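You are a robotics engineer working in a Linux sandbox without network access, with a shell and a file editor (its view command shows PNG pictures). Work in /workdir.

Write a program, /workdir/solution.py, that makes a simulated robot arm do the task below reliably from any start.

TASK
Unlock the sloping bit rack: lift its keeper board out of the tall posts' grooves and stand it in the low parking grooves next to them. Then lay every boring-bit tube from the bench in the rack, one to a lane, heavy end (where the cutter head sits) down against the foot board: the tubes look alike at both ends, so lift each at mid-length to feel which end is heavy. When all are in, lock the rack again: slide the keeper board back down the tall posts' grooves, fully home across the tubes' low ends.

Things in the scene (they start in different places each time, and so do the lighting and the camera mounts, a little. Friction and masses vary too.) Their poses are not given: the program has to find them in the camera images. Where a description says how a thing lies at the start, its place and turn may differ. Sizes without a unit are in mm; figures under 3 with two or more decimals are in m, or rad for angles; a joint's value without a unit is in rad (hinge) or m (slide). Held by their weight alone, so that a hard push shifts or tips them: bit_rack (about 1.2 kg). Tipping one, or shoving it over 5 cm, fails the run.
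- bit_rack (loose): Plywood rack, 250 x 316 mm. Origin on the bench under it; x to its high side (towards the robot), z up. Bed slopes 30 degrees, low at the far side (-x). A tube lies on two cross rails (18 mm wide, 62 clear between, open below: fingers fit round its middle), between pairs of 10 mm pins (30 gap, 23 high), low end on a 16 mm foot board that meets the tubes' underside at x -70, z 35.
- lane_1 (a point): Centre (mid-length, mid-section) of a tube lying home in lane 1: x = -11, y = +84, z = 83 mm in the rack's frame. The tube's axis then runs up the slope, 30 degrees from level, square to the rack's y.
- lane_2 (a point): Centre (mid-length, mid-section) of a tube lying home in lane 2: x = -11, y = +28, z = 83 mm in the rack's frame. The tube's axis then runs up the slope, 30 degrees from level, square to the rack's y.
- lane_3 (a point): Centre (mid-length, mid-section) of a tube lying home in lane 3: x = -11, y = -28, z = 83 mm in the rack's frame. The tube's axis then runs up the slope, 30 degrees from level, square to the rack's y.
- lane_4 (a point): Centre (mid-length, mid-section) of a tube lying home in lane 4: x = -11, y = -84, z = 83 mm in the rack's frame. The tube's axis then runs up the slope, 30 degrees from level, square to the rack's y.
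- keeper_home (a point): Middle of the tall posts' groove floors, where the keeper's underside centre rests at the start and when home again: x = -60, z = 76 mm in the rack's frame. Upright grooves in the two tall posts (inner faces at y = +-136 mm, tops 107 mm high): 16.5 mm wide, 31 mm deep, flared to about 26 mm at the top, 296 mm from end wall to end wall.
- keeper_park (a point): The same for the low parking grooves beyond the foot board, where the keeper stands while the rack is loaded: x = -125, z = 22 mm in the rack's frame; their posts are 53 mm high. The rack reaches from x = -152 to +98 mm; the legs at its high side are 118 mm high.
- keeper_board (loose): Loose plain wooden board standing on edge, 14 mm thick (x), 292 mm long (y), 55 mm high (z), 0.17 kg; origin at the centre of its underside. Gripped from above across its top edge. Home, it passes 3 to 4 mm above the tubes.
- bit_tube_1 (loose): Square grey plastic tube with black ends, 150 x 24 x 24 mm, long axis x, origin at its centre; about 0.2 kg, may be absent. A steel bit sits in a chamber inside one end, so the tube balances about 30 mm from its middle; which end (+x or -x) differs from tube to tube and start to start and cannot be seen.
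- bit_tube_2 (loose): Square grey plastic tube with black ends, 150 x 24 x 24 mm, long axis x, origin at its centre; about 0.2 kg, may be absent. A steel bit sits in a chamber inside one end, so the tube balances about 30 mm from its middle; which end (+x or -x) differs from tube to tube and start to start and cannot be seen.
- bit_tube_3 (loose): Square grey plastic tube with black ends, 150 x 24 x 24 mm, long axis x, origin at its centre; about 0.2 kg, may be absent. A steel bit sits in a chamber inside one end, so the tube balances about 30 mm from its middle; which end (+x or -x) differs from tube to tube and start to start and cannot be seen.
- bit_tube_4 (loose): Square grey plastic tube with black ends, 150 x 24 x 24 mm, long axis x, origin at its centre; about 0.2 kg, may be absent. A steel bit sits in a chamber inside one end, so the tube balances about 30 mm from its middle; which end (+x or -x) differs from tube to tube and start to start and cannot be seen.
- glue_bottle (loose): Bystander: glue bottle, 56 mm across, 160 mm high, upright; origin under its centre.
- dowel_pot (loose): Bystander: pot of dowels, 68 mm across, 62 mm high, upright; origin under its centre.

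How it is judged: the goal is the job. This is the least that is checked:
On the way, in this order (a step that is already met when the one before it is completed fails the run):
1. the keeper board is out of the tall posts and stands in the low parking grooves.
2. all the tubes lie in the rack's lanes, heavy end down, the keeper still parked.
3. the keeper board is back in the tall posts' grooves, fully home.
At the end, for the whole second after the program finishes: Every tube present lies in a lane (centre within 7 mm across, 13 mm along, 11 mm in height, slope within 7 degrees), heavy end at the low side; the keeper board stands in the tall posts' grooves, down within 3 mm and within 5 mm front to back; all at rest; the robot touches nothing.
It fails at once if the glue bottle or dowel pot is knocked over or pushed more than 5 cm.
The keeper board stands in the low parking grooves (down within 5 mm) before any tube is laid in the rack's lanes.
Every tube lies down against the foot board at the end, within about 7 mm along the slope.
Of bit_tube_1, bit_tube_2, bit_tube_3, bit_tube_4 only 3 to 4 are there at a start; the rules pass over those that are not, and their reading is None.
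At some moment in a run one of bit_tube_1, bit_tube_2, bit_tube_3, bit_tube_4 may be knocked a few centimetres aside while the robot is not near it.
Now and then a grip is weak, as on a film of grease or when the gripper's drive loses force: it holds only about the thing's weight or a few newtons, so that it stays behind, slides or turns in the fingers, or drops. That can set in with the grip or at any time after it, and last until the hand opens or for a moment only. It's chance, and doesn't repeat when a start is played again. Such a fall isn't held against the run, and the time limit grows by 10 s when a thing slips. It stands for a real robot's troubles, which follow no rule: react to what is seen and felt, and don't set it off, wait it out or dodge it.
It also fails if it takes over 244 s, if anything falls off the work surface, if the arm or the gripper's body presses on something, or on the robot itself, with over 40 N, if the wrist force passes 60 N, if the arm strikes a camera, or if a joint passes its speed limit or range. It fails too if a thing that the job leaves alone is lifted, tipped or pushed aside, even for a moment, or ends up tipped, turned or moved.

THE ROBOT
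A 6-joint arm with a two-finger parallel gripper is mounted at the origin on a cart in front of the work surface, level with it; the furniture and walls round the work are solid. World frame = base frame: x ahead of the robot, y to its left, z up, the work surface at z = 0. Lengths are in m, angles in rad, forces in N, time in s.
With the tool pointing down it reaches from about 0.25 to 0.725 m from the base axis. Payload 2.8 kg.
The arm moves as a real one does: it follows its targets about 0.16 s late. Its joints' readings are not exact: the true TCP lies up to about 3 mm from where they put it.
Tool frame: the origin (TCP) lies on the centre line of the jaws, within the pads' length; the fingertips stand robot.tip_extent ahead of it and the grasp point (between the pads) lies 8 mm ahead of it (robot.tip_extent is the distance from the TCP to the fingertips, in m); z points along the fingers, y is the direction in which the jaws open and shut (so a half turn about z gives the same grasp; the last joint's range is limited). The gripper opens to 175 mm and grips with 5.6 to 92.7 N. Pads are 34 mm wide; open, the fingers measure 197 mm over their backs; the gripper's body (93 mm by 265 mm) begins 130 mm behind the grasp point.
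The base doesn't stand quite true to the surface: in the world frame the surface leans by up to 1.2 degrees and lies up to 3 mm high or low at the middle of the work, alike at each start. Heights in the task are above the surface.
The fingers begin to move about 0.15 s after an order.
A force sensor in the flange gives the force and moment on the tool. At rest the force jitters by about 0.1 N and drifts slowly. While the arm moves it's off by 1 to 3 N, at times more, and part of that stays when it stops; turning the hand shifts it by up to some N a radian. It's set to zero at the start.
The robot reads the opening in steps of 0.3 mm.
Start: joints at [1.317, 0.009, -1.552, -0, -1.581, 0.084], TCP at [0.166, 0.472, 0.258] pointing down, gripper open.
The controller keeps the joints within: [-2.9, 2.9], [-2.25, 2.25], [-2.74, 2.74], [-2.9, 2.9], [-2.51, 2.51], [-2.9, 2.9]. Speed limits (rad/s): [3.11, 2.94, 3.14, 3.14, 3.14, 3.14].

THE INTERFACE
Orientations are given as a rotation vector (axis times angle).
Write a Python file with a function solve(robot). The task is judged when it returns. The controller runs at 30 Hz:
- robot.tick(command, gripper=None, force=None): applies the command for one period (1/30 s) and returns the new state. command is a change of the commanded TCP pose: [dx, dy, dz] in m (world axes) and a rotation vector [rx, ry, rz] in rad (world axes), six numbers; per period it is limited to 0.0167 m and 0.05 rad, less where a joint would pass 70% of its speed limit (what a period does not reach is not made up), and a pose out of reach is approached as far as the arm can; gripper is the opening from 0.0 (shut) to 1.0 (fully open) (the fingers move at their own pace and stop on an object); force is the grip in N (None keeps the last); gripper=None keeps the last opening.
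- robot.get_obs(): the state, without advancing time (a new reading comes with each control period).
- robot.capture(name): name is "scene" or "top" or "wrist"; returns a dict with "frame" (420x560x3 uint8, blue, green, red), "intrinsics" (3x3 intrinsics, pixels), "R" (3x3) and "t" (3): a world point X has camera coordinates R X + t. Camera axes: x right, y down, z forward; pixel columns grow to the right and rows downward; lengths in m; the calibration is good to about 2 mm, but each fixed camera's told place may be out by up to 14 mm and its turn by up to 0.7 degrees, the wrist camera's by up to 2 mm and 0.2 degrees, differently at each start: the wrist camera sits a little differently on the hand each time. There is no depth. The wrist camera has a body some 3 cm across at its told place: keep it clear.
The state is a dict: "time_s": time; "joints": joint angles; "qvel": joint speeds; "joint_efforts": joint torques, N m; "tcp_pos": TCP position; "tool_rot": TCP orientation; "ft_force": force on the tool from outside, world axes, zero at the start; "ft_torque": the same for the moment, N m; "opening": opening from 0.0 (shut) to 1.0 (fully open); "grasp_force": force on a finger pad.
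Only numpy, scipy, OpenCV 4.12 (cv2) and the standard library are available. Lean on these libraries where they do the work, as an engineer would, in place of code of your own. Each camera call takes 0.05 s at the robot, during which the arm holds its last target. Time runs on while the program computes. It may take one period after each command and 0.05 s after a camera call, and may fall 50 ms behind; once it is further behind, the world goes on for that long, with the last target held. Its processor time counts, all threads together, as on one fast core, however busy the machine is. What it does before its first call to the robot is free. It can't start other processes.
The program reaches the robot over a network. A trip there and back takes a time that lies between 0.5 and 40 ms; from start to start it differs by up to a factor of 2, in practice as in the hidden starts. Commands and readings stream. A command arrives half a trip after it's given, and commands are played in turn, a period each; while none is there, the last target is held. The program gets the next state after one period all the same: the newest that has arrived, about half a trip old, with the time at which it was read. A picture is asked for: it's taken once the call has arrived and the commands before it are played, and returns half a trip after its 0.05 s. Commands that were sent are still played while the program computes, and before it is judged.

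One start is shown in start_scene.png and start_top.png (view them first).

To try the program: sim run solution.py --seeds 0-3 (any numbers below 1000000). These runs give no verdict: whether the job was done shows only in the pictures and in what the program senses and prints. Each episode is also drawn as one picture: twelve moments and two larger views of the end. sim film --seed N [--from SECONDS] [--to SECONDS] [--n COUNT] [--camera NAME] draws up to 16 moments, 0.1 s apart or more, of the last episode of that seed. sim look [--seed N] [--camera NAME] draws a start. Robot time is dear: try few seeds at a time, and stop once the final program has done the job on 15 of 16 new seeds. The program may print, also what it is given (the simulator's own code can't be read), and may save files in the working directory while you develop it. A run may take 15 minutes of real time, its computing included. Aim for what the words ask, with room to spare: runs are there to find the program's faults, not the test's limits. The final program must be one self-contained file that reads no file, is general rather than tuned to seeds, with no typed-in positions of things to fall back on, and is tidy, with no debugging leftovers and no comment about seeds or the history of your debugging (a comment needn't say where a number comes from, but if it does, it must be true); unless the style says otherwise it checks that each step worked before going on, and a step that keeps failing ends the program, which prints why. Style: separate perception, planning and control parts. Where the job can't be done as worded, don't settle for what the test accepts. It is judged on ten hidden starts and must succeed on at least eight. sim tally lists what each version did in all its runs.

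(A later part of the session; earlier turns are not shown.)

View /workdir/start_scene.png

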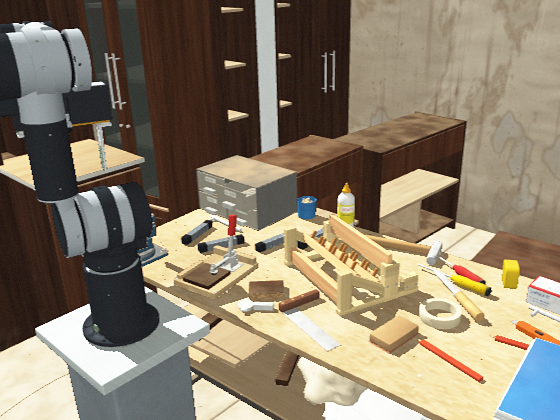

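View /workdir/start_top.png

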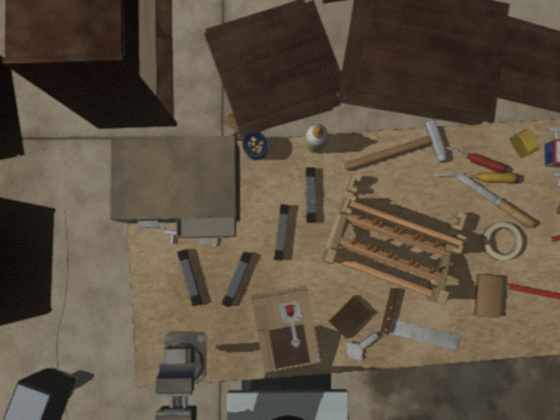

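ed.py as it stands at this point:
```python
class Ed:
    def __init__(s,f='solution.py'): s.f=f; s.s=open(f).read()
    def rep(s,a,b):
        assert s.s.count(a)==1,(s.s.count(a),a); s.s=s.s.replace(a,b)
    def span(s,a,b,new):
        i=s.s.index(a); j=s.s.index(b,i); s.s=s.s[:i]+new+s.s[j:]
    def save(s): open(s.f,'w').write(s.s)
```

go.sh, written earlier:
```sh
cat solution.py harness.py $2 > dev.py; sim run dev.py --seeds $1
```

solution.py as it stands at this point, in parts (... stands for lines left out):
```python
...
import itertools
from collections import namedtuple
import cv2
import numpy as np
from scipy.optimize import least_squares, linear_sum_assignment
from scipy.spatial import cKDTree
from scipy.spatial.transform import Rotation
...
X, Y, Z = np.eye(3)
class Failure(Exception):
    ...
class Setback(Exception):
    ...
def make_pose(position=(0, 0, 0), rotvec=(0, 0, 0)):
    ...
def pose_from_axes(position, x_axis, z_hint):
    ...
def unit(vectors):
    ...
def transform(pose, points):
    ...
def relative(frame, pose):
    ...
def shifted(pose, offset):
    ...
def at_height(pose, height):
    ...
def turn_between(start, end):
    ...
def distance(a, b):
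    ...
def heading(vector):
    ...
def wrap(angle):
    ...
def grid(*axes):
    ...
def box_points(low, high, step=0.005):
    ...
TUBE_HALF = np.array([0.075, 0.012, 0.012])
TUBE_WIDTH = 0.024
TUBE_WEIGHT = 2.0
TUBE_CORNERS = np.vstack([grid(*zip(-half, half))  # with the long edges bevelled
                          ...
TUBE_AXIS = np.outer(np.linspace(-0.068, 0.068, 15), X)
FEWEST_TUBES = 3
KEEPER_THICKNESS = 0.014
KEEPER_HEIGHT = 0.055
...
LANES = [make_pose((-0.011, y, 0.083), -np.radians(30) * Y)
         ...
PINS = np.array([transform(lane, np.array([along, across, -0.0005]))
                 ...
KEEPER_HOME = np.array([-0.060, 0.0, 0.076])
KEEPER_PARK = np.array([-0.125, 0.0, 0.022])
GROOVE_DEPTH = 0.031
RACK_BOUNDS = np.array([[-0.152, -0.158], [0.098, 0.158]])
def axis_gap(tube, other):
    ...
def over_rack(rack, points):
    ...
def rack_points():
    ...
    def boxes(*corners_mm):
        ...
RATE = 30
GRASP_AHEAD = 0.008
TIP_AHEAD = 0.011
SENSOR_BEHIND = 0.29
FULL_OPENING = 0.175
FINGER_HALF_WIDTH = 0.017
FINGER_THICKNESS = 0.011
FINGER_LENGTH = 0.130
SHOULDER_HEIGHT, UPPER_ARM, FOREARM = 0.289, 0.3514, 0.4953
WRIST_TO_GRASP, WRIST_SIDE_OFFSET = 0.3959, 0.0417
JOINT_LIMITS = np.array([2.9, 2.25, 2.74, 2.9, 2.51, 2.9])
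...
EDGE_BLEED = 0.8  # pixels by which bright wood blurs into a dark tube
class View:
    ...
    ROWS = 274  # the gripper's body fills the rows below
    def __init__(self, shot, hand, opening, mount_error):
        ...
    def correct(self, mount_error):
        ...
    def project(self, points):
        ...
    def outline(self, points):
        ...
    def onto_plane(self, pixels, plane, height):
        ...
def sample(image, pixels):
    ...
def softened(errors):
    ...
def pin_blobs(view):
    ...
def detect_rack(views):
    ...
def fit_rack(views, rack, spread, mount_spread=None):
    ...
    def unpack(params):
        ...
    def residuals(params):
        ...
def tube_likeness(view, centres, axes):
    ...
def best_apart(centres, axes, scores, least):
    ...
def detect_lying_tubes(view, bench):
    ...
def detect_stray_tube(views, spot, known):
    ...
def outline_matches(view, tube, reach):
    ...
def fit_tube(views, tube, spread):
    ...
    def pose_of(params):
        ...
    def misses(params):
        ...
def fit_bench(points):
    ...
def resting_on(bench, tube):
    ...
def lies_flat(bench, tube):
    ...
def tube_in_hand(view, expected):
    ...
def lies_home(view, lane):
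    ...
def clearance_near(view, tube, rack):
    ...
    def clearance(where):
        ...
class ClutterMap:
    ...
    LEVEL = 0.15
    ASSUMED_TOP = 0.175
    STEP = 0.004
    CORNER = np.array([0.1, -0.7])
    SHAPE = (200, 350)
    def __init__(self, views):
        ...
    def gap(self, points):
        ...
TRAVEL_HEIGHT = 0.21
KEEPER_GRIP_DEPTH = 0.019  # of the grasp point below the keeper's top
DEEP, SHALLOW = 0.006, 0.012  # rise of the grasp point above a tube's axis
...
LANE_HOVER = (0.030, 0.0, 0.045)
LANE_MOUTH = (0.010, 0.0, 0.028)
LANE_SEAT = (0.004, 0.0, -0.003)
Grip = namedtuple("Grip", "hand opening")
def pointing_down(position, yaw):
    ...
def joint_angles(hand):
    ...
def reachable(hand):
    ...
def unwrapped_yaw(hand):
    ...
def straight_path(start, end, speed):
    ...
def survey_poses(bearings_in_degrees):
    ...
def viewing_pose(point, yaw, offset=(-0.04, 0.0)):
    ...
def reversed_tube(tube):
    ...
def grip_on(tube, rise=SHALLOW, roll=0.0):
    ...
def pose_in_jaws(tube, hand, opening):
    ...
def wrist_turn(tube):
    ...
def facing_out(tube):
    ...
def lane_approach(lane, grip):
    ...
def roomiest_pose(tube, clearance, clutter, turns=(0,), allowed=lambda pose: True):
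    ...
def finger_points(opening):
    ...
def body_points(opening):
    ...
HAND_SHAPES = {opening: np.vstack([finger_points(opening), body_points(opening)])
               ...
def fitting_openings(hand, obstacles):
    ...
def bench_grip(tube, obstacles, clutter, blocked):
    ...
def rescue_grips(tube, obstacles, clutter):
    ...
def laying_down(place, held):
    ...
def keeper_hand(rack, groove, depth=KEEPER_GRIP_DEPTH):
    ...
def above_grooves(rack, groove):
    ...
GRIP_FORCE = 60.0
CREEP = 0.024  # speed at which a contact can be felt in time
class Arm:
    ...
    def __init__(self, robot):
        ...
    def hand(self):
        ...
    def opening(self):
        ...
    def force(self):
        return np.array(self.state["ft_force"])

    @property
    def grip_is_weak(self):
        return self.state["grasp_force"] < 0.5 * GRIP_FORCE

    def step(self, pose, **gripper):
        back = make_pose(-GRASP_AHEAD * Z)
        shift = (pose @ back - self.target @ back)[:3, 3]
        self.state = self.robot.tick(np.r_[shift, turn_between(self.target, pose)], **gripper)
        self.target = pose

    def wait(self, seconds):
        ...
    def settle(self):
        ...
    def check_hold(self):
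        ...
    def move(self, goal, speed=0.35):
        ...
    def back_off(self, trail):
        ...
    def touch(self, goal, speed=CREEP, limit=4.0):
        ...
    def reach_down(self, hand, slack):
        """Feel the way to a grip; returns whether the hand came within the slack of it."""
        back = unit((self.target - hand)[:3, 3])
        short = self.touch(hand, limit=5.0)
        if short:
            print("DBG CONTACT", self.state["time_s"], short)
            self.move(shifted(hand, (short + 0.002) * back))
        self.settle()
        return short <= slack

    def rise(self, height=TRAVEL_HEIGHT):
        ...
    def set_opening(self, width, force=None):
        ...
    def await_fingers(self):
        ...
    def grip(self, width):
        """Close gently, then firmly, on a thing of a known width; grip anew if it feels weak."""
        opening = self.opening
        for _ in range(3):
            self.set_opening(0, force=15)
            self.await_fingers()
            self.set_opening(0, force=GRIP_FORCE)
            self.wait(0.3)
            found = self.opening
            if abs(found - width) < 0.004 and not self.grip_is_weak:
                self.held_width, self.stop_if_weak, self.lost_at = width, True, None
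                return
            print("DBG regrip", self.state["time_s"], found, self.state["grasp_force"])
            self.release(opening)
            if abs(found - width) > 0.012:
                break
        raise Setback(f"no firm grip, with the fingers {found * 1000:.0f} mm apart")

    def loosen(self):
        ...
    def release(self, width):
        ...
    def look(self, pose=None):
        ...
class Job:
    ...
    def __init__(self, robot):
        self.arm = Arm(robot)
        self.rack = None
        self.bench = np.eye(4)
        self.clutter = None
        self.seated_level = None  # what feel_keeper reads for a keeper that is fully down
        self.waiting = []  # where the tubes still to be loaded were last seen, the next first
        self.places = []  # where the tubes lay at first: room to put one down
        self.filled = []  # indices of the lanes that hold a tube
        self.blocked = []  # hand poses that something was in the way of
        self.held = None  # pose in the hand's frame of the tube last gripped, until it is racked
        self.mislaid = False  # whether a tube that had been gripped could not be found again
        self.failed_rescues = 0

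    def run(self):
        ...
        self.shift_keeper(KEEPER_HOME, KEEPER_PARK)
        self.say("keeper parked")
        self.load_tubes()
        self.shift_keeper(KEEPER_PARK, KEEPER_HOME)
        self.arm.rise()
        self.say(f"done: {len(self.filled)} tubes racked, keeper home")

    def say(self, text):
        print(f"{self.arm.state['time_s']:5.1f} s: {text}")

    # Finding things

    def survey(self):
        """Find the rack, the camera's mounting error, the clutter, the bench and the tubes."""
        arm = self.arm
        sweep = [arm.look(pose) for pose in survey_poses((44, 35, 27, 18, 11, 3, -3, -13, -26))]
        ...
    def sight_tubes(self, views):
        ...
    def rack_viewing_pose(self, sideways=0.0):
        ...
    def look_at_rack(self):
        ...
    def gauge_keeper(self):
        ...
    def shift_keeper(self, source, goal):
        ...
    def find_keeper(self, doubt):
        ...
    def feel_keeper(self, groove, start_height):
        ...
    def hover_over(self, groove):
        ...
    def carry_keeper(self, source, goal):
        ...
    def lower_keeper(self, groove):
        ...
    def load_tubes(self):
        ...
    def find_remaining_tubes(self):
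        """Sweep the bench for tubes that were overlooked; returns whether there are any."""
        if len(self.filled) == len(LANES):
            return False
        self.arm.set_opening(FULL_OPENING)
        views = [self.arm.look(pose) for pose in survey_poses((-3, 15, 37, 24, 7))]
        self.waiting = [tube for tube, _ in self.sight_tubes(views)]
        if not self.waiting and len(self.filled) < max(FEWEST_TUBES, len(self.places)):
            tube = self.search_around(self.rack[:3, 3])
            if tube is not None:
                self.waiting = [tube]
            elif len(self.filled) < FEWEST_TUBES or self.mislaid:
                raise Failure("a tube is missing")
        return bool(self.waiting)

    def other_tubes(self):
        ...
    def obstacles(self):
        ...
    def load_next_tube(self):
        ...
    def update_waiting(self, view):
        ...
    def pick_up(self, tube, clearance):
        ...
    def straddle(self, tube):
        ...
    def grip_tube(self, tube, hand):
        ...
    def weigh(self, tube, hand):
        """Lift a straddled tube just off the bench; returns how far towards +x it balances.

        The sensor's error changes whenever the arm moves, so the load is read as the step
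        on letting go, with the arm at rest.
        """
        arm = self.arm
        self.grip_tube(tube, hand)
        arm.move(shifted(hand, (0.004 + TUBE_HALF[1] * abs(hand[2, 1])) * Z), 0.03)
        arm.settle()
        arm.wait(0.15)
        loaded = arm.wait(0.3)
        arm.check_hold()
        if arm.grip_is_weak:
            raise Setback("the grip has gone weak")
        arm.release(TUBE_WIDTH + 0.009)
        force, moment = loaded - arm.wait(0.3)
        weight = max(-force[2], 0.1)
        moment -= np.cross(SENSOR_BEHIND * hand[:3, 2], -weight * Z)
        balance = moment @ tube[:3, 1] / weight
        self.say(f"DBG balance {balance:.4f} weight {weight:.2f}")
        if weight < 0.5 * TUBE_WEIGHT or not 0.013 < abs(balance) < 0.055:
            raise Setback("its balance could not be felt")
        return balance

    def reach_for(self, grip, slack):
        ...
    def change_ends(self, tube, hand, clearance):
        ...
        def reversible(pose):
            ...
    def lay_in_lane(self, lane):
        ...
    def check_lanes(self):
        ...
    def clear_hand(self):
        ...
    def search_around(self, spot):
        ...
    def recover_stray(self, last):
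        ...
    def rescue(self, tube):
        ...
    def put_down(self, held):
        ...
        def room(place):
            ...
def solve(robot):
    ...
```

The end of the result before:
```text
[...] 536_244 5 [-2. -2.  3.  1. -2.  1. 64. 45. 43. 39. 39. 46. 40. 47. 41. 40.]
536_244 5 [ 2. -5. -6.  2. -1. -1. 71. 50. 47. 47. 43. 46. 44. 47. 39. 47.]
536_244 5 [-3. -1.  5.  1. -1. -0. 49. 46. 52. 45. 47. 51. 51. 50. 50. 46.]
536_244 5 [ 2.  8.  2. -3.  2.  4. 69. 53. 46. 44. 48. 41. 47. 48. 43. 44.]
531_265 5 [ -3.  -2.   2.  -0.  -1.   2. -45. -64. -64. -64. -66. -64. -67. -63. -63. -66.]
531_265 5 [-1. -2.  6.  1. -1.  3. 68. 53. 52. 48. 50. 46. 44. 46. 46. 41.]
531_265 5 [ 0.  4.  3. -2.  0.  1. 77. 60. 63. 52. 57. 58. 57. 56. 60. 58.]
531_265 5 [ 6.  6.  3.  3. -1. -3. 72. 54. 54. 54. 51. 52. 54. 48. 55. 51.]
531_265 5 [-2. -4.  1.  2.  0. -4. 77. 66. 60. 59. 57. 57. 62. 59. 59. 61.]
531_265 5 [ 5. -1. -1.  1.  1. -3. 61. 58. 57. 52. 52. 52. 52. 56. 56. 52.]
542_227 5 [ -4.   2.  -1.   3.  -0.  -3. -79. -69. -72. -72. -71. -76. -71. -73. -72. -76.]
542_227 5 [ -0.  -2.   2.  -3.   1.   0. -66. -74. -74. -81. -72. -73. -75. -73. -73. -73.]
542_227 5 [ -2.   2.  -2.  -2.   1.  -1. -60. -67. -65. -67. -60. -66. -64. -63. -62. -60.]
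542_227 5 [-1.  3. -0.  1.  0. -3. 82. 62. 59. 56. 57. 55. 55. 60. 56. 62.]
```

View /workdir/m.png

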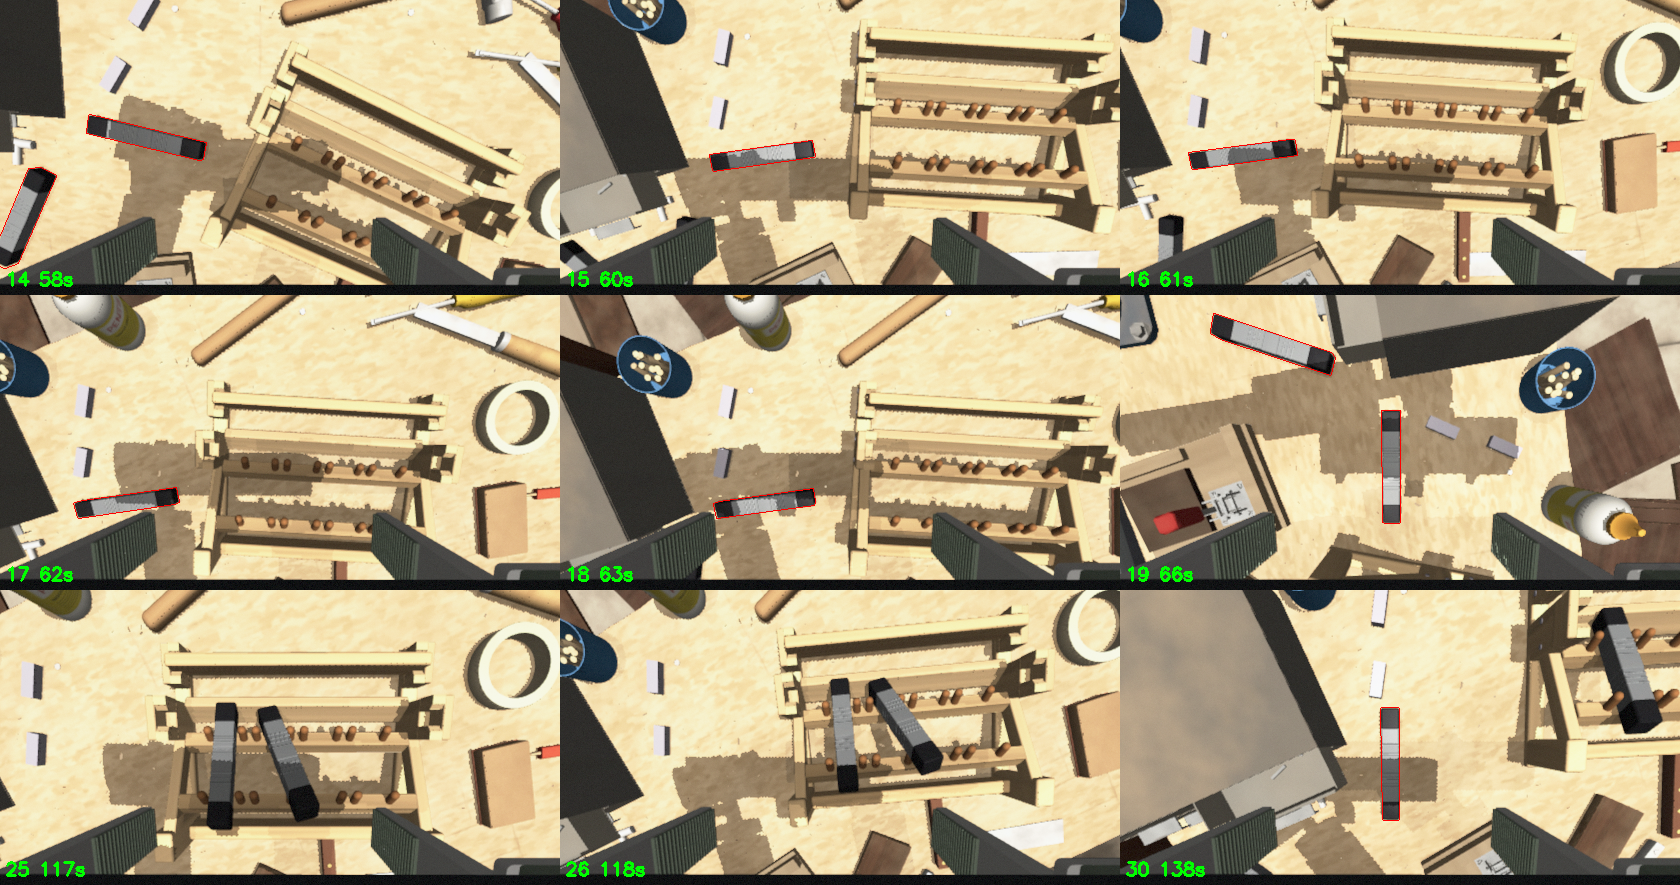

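```bash
cd /workdir; cat > e5.py <<'E'
from ed import Ed
e=Ed()
e.rep('''        arm.wait(0.15)
        loaded = arm.wait(0.3)''','''        arm.wait(0.35)
        loaded = arm.wait(0.2)''')
e.rep('-weight * Z)','-weight * self.bench[:3, 2])')
e.rep('0.013 < abs(balance)','0.012 < abs(balance)')
e.save()
E
python3 e5.py; cat > inj3.py <<'E'
Job.load_tubes=lambda s:None
_st={'n':0,'t':None}
def _inject(s,k):
    j=s.job;a=j.arm;t=a.state['time_s']
    if _st['t']:
        if k.get('gripper'): _st['t']=None
        elif t>_st['t']+.45: _st['t']=None; return dict(gripper=0.,force=60.)
        return k
    if not a.held_width:_st['arm']=1
    if a.held_width and _st['arm'] and _st['n']<len(_PLAN):
        r=relative(j.rack,a.hand)[:3,3]
        if _PLAN[_st['n']](r,a.stop_if_weak):
            _st.update(n=_st['n']+1,t=t,arm=0);print('INJECT',t,r);return dict(gripper=.016/.175)
    return k
_PLAN=[lambda r,w:r[2]>.116, lambda r,w:r[0]<-.12 and r[2]<.14, lambda r,w:w and r[2]>.09, lambda r,w:not w and r[0]>-.062]
E
sh go.sh 12 inj3.py
```

```text
seed 12: ran (68.27 s, 1.38 s of it while the program computed)
  peaks (forces smoothed over 0.04 s; joint_speed as a share of its limit): {'wrist_N': 17.49, 'joint_speed': 0.45}
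  printed:
     15.0 s: found the rack and 4 tubes
     19.9 s: DBG keeper level 0.0001
    INJECT 23.8417 [-0.059  -0.0005  0.1161]
     24.5 s: keeper: it slipped out of the fingers
     29.8 s: DBG keeper level 0.0001
    DBG regrip 33.3083 0.013882759803361152 23.015210330486298
    INJECT 36.8083 [-0.1247 -0.0004  0.1368]
     37.5 s: keeper: it slipped out of the fingers
     42.9 s: DBG keeper level -0.0002
     42.9 s: keeper parked
    INJECT 47.2083 [-0.125  -0.      0.0922]
     47.9 s: keeper: it slipped out of the fingers
     53.1 s: DBG keeper level -0.0002
    DBG regrip 56.575 0.013882759803361152 14.008725732564926
    INJECT 60.2083 [-0.0614  0.0012  0.1671]
     60.9 s: keeper: it slipped out of the fingers
     66.4 s: DBG keeper level 0.0001
     66.9 s: done: 0 tubes racked, keeper home
    log 533_271
seed 12 drawn, picture: /workdir/pics/film_26_12.png
1 run
```

```bash
cd /workdir; cp solution.py solution_dbg.txt; cat > e6.py <<'E'
from ed import Ed
e=Ed()
e.rep('''print("DBG regrip", self.state["time_s"], found, self.state["grasp_force"])''','''self.say("the grip is not firm; opening the fingers")''')
e.rep('''print("DBG CONTACT", self.state["time_s"], short)''','''self.say(f"contact {short * 1000:.0f} mm above the grip")''')
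e.s=''.join(l for l in e.s.splitlines(True) if 'DBG' not in l)
e.rep('''    def say(self, text):
        print(f"{self.arm.state['time_s']:5.1f} s: {text}")

''','')
e.rep('''    def step(self''','''    def say(self, text):
        print(f"{self.state['time_s']:5.1f} s: {text}")

    def step(self''')
e.rep('''        self.arm = Arm(robot)
''','''        self.arm = Arm(robot)
        self.say = self.arm.say
''')
e.span('        self.waiting = [tube for tube, _ in self.sight_tubes(views)]','            tube = self.search_around(self.rack','''        missing = len(self.filled) < max(FEWEST_TUBES, len(self.places))
        self.waiting = [tube for tube, seen_in in self.sight_tubes(views)
                        if missing or len(seen_in) > 1]
        if missing and not self.waiting:
''')
e.rep('''2.9])

# ------''','''2.9])


# ------''')
e.save()
E
python3 e6.py; awk 'length>100' solution.py; python3 - <<'E'
import ast,re
s=open('/workdir/solution.py').read();t=ast.parse(s)
N={n.name for n in ast.walk(t) if isinstance(n,(ast.FunctionDef,ast.ClassDef))}|{n.id for n in ast.walk(t) if isinstance(n,ast.Name) and isinstance(n.ctx,ast.Store)}
print('unused',[n for n in N if len(re.findall(r'\b'+n+r'\b',s))<2])
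E
sed -n 78,165p solution.py; sim run solution.py --seeds 100-103
```

```text
unused ['solve']


def grid(*axes):
    return np.stack(np.meshgrid(*axes, indexing="ij"), -1).reshape(-1, len(axes))


def box_points(low, high, step=0.005):
    return grid(*[np.linspace(a, b, int((b - a) / step) + 2) for a, b in zip(low, high)])


TUBE_HALF = np.array([0.075, 0.012, 0.012])
TUBE_WIDTH = 0.024
TUBE_WEIGHT = 2.0
TUBE_CORNERS = np.vstack([grid(*zip(-half, half))  # with the long edges bevelled
                          for half in (TUBE_HALF - 0.0015 * Y, TUBE_HALF - 0.0015 * Z)])
TUBE_AXIS = np.outer(np.linspace(-0.068, 0.068, 15), X)
FEWEST_TUBES = 3
KEEPER_THICKNESS = 0.014
KEEPER_HEIGHT = 0.055

# In the rack's frame. A lane's x runs up the slope and its z is normal to the bed.
LANES = [make_pose((-0.011, y, 0.083), -np.radians(30) * Y)
         for y in (0.084, 0.028, -0.028, -0.084)]
PINS = np.array([transform(lane, np.array([along, across, -0.0005]))
                 for along in (-0.04, 0.04) for lane in LANES for across in (0.02, -0.02)])
KEEPER_HOME = np.array([-0.060, 0.0, 0.076])
KEEPER_PARK = np.array([-0.125, 0.0, 0.022])
GROOVE_DEPTH = 0.031
RACK_BOUNDS = np.array([[-0.152, -0.158], [0.098, 0.158]])


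def axis_gap(tube, other):
    return cKDTree(transform(tube, TUBE_AXIS)).query(transform(other, TUBE_AXIS))[0].min()


def over_rack(rack, points):
    local = transform(np.linalg.inv(rack), points)[..., :2]
    return ((local > RACK_BOUNDS[0]) & (local < RACK_BOUNDS[1])).all(-1)


def rack_points():
    """Points filling the rack's timbers, its pins and the parked keeper, in its frame."""
    def boxes(*corners_mm):
        return np.vstack([box_points(*np.array(corners) / 1000) for corners in corners_mm])

    upright = boxes(((-152, 130, 0), (98, 158, 14)),  # skid
                    ((-82, 136, 0), (-38, 158, 107)),  # tall post
                    ((-147, 136, 0), (-103, 158, 53)),  # parking post
                    ((62, 130, 0), (94, 154, 118)),  # leg
                    ((72, 0, 10), (90, 130, 60)),  # stretcher
                    ((-132, 0, 22), (-118, 146, 77)))  # keeper
    sloping = boxes(((-49, 0, -28), (-31, 130, -12)),  # lower rail
                    ((31, 0, -28), (49, 130, -12)),  # upper rail
                    ((-91, 0, -28), (-75, 130, 12)),  # foot board
                    ((-70, 128, -40), (80, 140, -12)))  # side beam
    half = np.vstack([upright, transform(shifted(LANES[0], -0.084 * Y), sloping)])
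    pins = [PINS + height * LANES[0][:3, 2] for height in (-0.005, 0.003, 0.01)]
    return np.vstack([half, half * (1, -1, 1), *pins])


# The robot. The link lengths were fitted to its joint and TCP readings.
RATE = 30
GRASP_AHEAD = 0.008
TIP_AHEAD = 0.011
SENSOR_BEHIND = 0.29
FULL_OPENING = 0.175
FINGER_HALF_WIDTH = 0.017
FINGER_THICKNESS = 0.011
FINGER_LENGTH = 0.130
SHOULDER_HEIGHT, UPPER_ARM, FOREARM = 0.289, 0.3514, 0.4953
WRIST_TO_GRASP, WRIST_SIDE_OFFSET = 0.3959, 0.0417
JOINT_LIMITS = np.array([2.9, 2.25, 2.74, 2.9, 2.51, 2.9])


# -------------------------------------------------------------- perception

EDGE_BLEED = 0.8  # pixels by which bright wood blurs into a dark tube


class View:
    """A wrist picture with its camera model and the colour maps drawn from it."""

    ROWS = 274  # the gripper's body fills the rows below

    def __init__(self, shot, hand, opening, mount_error):
        self.hand = hand
        self.intrinsics = np.asarray(shot["intrinsics"])
        self.told = make_pose(shot["t"])
seed 100: ran (145.6 s, 1.48 s of it while the program computed)
  peaks (forces smoothed over 0.04 s; joint_speed as a share of its limit): {'wrist_N': 20.32, 'joint_speed': 0.61}
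  printed:
     15.0 s: found the rack and 3 tubes
     31.2 s: keeper parked
     56.4 s: tube laid in lane 4
     90.1 s: tube laid in lane 3
    121.9 s: tube laid in lane 2
    144.3 s: done: 3 tubes racked, keeper home
seed 101: ran (150.01 s, 1.88 s of it while the program computed)
  peaks (forces smoothed over 0.04 s; joint_speed as a share of its limit): {'wrist_N': 21.62, 'joint_speed': 0.44}
  printed:
     14.9 s: found the rack and 4 tubes
     31.6 s: keeper parked
     56.1 s: tube laid in lane 4
     78.1 s: tube laid in lane 3
    108.5 s: tube laid in lane 2
    133.6 s: tube laid in lane 1
    148.7 s: done: 4 tubes racked, keeper home
seed 102: ran (144.87 s, 1.69 s of it while the program computed)
  peaks (forces smoothed over 0.04 s; joint_speed as a share of its limit): {'wrist_N': 21.17, 'joint_speed': 0.44}
  printed:
     15.1 s: found the rack and 4 tubes
     31.5 s: keeper parked
     55.9 s: tube laid in lane 4
     63.3 s: the grip is not firm; opening the fingers
     80.1 s: tube laid in lane 3
    103.4 s: tube laid in lane 2
    128.6 s: tube laid in lane 1
    143.6 s: done: 4 tubes racked, keeper home
seed 103: ran (175.52 s, 1.3 s of it while the program computed)
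  peaks (forces smoothed over 0.04 s; joint_speed as a share of its limit): {'wrist_N': 19.99, 'joint_speed': 0.51}
  printed:
     15.0 s: found the rack and 4 tubes
     31.5 s: keeper parked
     67.1 s: tube laid in lane 4
    101.1 s: tube laid in lane 3
    134.8 s: tube laid in lane 2
    159.1 s: tube laid in lane 1
    174.2 s: done: 4 tubes racked, keeper home
seed 100 drawn, picture: /workdir/pics/film_30_100.png
seed 101 drawn, picture: /workdir/pics/film_30_101.png
seed 102 drawn, picture: /workdir/pics/film_30_102.png
seed 103 drawn, picture: /workdir/pics/film_30_103.png
4 run
```

```bash
cd /workdir; sim run solution.py --seeds 104-109 | grep -v 'tube laid\|keeper parked'
```

```text
seed 104: ran (147.47 s, 1.43 s of it while the program computed)
  peaks (forces smoothed over 0.04 s; joint_speed as a share of its limit): {'wrist_N': 21.47, 'joint_speed': 0.53}
  printed:
     15.0 s: found the rack and 3 tubes
    146.2 s: done: 3 tubes racked, keeper home
seed 105: ran (155.1 s, 2.09 s of it while the program computed)
  peaks (forces smoothed over 0.04 s; joint_speed as a share of its limit): {'wrist_N': 21.7, 'joint_speed': 0.44}
  printed:
     15.0 s: found the rack and 4 tubes
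     44.7 s: the grip is not firm; opening the fingers
    112.2 s: the grip is not firm; opening the fingers
    143.6 s: the grip is not firm; opening the fingers
    153.8 s: done: 4 tubes racked, keeper home
seed 106: ran (146.67 s, 2.06 s of it while the program computed)
  peaks (forces smoothed over 0.04 s; joint_speed as a share of its limit): {'wrist_N': 21.54, 'joint_speed': 0.48}
  printed:
     14.9 s: found the rack and 3 tubes
     22.9 s: the grip is not firm; opening the fingers
     42.1 s: the grip is not firm; opening the fingers
    145.3 s: done: 3 tubes racked, keeper home
seed 107: ran (140.56 s, 2.9 s of it while the program computed)
  peaks (forces smoothed over 0.04 s; joint_speed as a share of its limit): {'wrist_N': 19.73, 'joint_speed': 0.48}
  printed:
     14.9 s: found the rack and 3 tubes
     86.0 s: the grip is not firm; opening the fingers
     99.9 s: the grip is not firm; opening the fingers
    101.2 s: the grip is not firm; opening the fingers
    139.2 s: done: 3 tubes racked, keeper home
seed 108: ran (147.22 s, 1.62 s of it while the program computed)
  peaks (forces smoothed over 0.04 s; joint_speed as a share of its limit): {'wrist_N': 22.05, 'joint_speed': 0.53}
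  printed:
     15.1 s: found the rack and 3 tubes
     98.0 s: the grip is not firm; opening the fingers
    145.9 s: done: 3 tubes racked, keeper home
seed 109: ran (153.19 s, 1.54 s of it while the program computed)
  peaks (forces smoothed over 0.04 s; joint_speed as a share of its limit): {'wrist_N': 21.85, 'joint_speed': 0.47}
  printed:
     15.0 s: found the rack and 4 tubes
    121.8 s: the grip is not firm; opening the fingers
    151.9 s: done: 4 tubes racked, keeper home
seed 104 drawn, picture: /workdir/pics/film_36_104.png
seed 105 drawn, picture: /workdir/pics/film_36_105.png
seed 106 drawn, picture: /workdir/pics/film_36_106.png
seed 107 drawn, picture: /workdir/pics/film_36_107.png
seed 108 drawn, picture: /workdir/pics/film_36_108.png
seed 109 drawn, picture: /workdir/pics/film_36_109.png
6 run
```

```bash
cd /workdir; sim run solution.py --seeds 110-115 | grep -v 'tube laid\|keeper parked'; python3 - <<'E'
import cv2,glob,numpy as np
for n,S in(('a',range(100,108)),('b',range(108,116))):
    I=[]
    for s in S:
        im=cv2.imread(glob.glob(f'/workdir/pics/film_*_{s}.png')[0]);im=np.hstack([im[675:1005,60:460],im[770:1100,700:1200]]).copy();cv2.putText(im,str(s),(5,325),0,.7,(0,255,0),2);I.append(im)
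    cv2.imwrite(f'/workdir/{n}.png',np.vstack([np.hstack(I[i:i+2]) for i in range(0,8,2)]))
E
sim tally
```

View /workdir/a.png

View /workdir/b.png

```text
seed 110: ran (162.96 s, 1.67 s of it while the program computed)
  peaks (forces smoothed over 0.04 s; joint_speed as a share of its limit): {'wrist_N': 21.96, 'joint_speed': 0.45}
  printed:
     14.9 s: found the rack and 4 tubes
     74.7 s: the grip is not firm; opening the fingers
    161.6 s: done: 4 tubes racked, keeper home
seed 111: ran (133.7 s, 0.72 s of it while the program computed)
  peaks (forces smoothed over 0.04 s; joint_speed as a share of its limit): {'wrist_N': 22.63, 'joint_speed': 0.52}
  printed:
     15.1 s: found the rack and 3 tubes
    132.4 s: done: 3 tubes racked, keeper home
seed 112: ran (164.49 s, 1.22 s of it while the program computed)
  peaks (forces smoothed over 0.04 s; joint_speed as a share of its limit): {'wrist_N': 26.76, 'joint_speed': 0.49}
  printed:
     14.9 s: found the rack and 4 tubes
     85.1 s: the grip is not firm; opening the fingers
    163.2 s: done: 4 tubes racked, keeper home
seed 113: ran (175.04 s, 1.77 s of it while the program computed)
  peaks (forces smoothed over 0.04 s; joint_speed as a share of its limit): {'wrist_N': 22.36, 'joint_speed': 0.51}
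  printed:
     15.0 s: found the rack and 4 tubes
     88.1 s: the grip is not firm; opening the fingers
    173.7 s: done: 4 tubes racked, keeper home
seed 114: ran (149.76 s, 1.84 s of it while the program computed)
  peaks (forces smoothed over 0.04 s; joint_speed as a share of its limit): {'wrist_N': 22.22, 'joint_speed': 0.45}
  printed:
     15.0 s: found the rack and 4 tubes
     40.5 s: contact 3 mm above the grip
    148.4 s: done: 4 tubes racked, keeper home
seed 115: ran (143.82 s, 1.93 s of it while the program computed)
  peaks (forces smoothed over 0.04 s; joint_speed as a share of its limit): {'wrist_N': 22.27, 'joint_speed': 0.44}
  printed:
     15.0 s: found the rack and 4 tubes
     41.0 s: contact 1 mm above the grip
    142.5 s: done: 4 tubes racked, keeper home
seed 110 drawn, picture: /workdir/pics/film_42_110.png
seed 111 drawn, picture: /workdir/pics/film_42_111.png
seed 112 drawn, picture: /workdir/pics/film_42_112.png
seed 113 drawn, picture: /workdir/pics/film_42_113.png
seed 114 drawn, picture: /workdir/pics/film_42_114.png
seed 115 drawn, picture: /workdir/pics/film_42_115.png
6 run
versions 1-6: 6 runs
version 7, dev.py: 1 runs, on seeds 1; peak wrist force 21 N, highest fall 1 mm, largest shift of a thing to be left alone 699 mm
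version 8, dev.py: 4 runs, on seeds 3-6; peak wrist force 50 N, highest fall 3 mm, largest shift of a thing to be left alone 742 mm
version 9, dev.py: 1 runs, on seeds 5; peak wrist force 50 N, highest fall 2 mm, largest shift of a thing to be left alone 418 mm
version 10, dev.py: 1 runs, on seeds 5; peak wrist force 22 N, highest fall 2 mm, largest shift of a thing to be left alone 618 mm
version 11, dev.py: 4 runs, on seeds 7-10; peak wrist force 31 N, highest fall 2 mm, largest shift of a thing to be left alone 596 mm
version 12, dev.py: 4 runs, on seeds 8-11; peak wrist force 22 N, highest fall 2 mm, largest shift of a thing to be left alone 685 mm
version 13, dev.py: 1 runs, on seeds 3; peak wrist force 18 N, highest fall 2 mm, largest shift of a thing to be left alone 323 mm
version 14, dev.py: 1 runs, on seeds 8; peak wrist force 22 N, highest fall 90 mm, largest shift of a thing to be left alone 508 mm
version 15, dev.py: 1 runs, on seeds 3; peak wrist force 22 N, highest fall 145 mm, largest shift of a thing to be left alone 632 mm
version 16, dev.py: 1 runs, on seeds 5; peak wrist force 22 N, highest fall 104 mm, largest shift of a thing to be left alone 618 mm
version 17, dev.py: 1 runs, on seeds 12; peak wrist force 18 N, highest fall 27 mm, largest shift of a thing to be left alone 1 mm
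version 18, solution.py as it stands: 16 runs, on seeds 100-115; peak wrist force 27 N, highest fall 3 mm, largest shift of a thing to be left alone 722 mm
```

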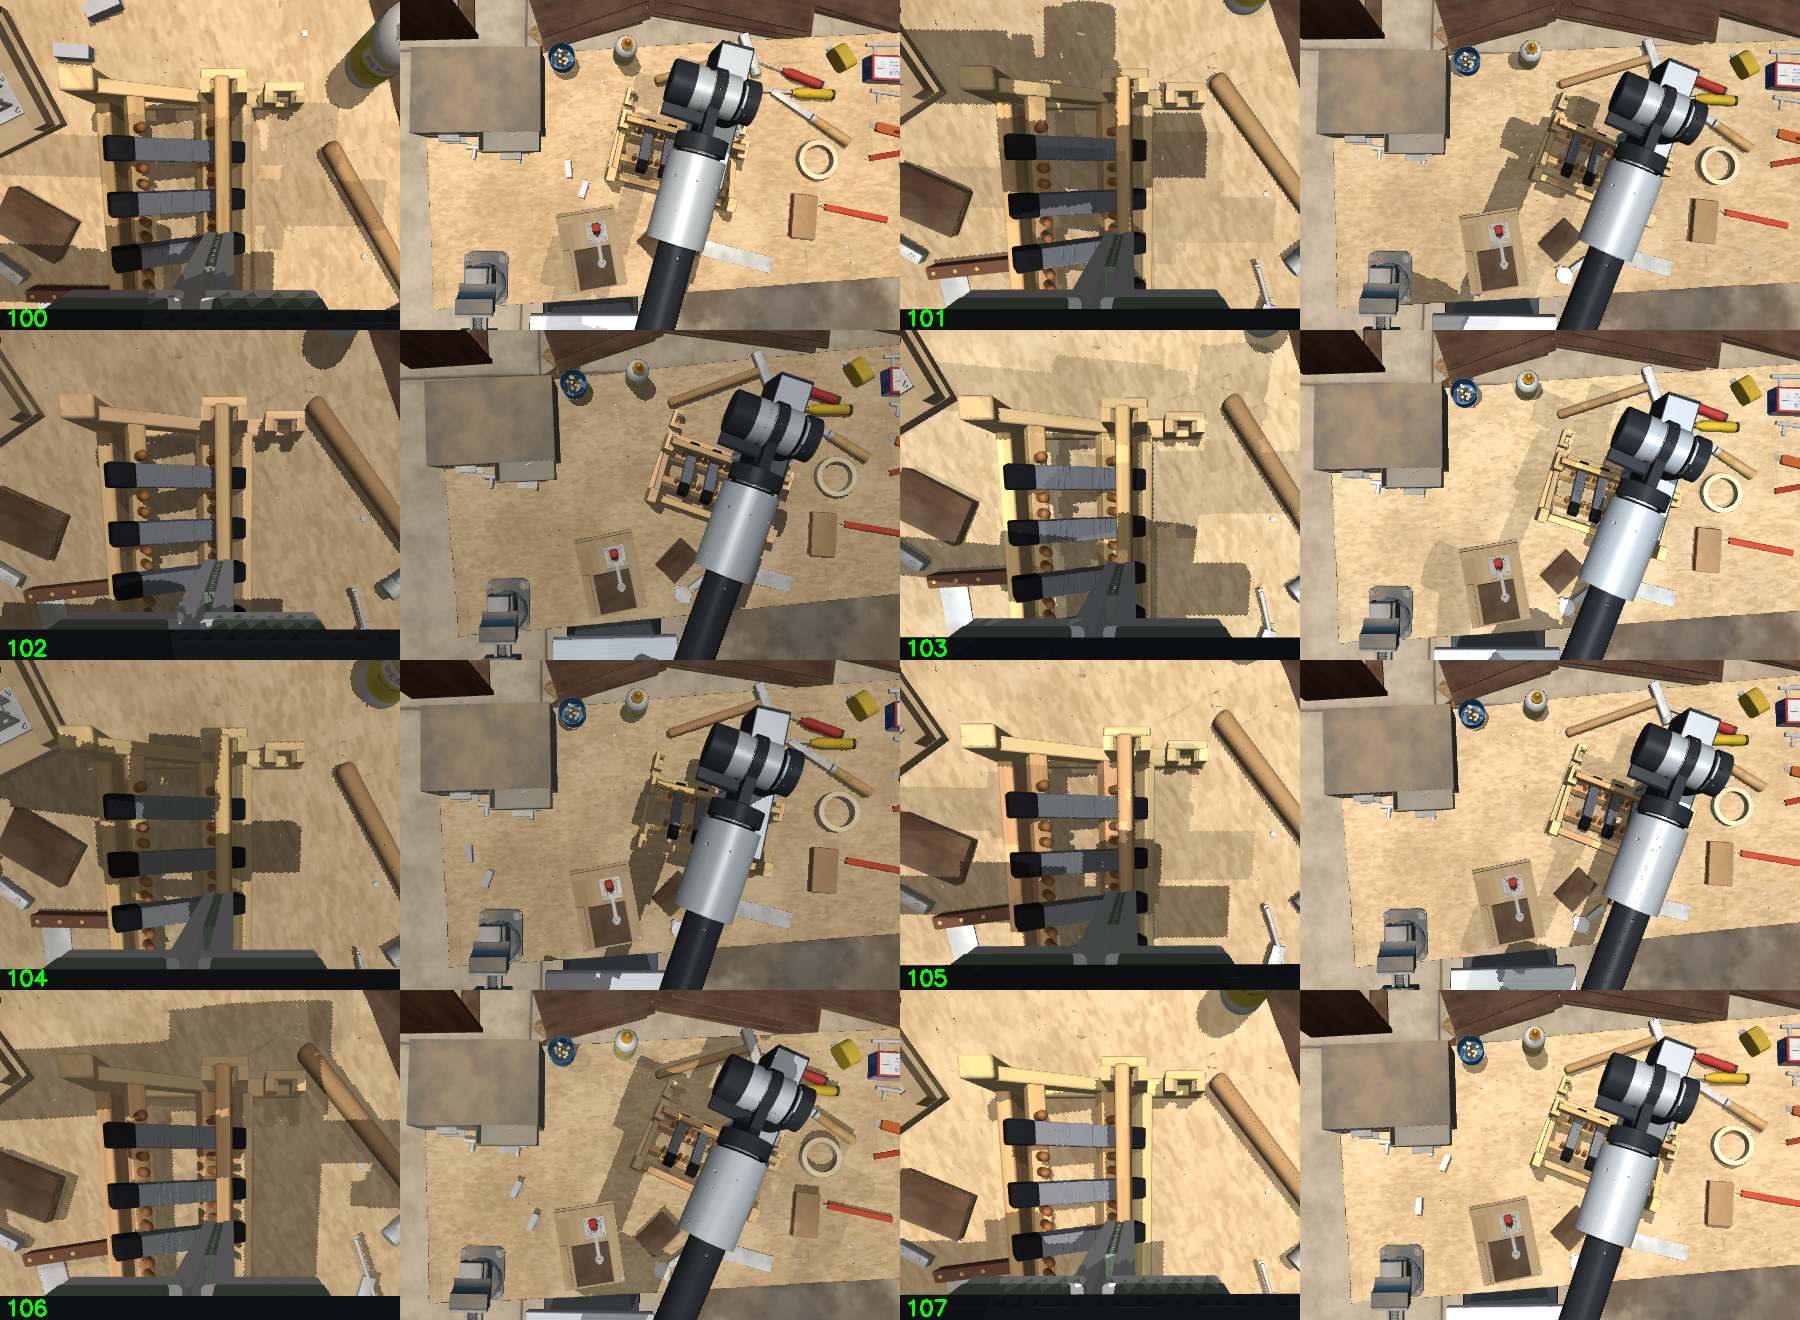

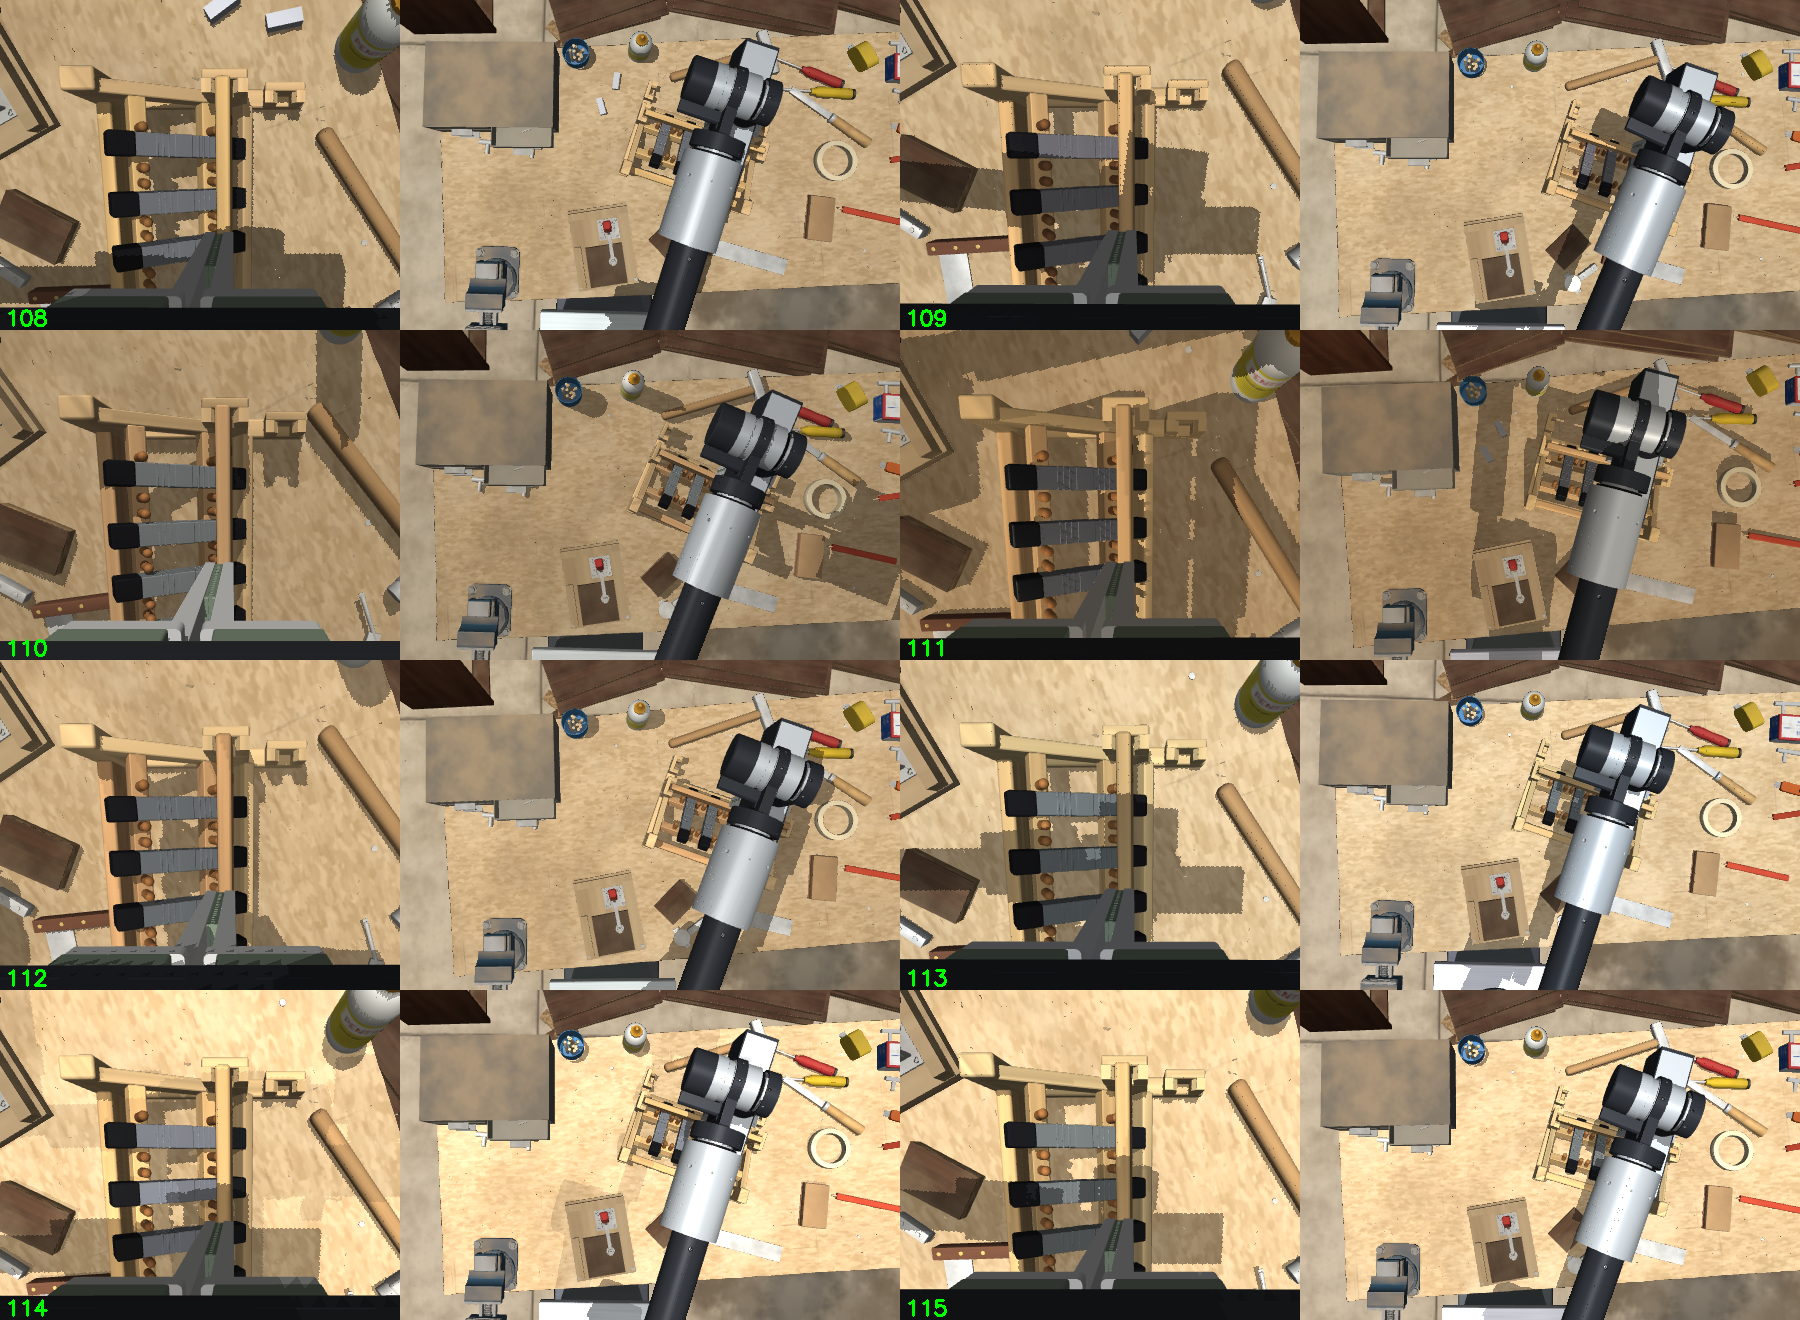

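```bash
cd /workdir; python3 - <<'E'
import pickle
from solution import *
for name,tag,p,lane,tally in(('v7 seed1','533_266',(.4138,.3351,.007),0,699),('v10 seed5','519_273',(.4759,.328,.009),1,618),('v12 seed9','542_227',(.4654,.3577,.0097),0,'<=685'),('v12 seed11','534_270',(.4368,.3356,.0095),0,'<=685'),('v11 seed7','540_241',(.4721,.2725,.0099),0,596)):
    rack=pickle.load(open(f'd/{tag}.pk','rb'))[2];print(name,'farthest tube travel %.0f mm'%(1000*np.linalg.norm((rack@LANES[lane])[:3,3]-p)),'tally',tally)
E
grep -n 'DBG\|seed\|open(\|pickle' solution.py; grep -c 'print(' solution.py
```

```text
v7 seed1 farthest tube travel 694 mm tally 699
v10 seed5 farthest tube travel 637 mm tally 618
v12 seed9 farthest tube travel 676 mm tally <=685
v12 seed11 farthest tube travel 692 mm tally <=685
v11 seed7 farthest tube travel 606 mm tally 596
1
```

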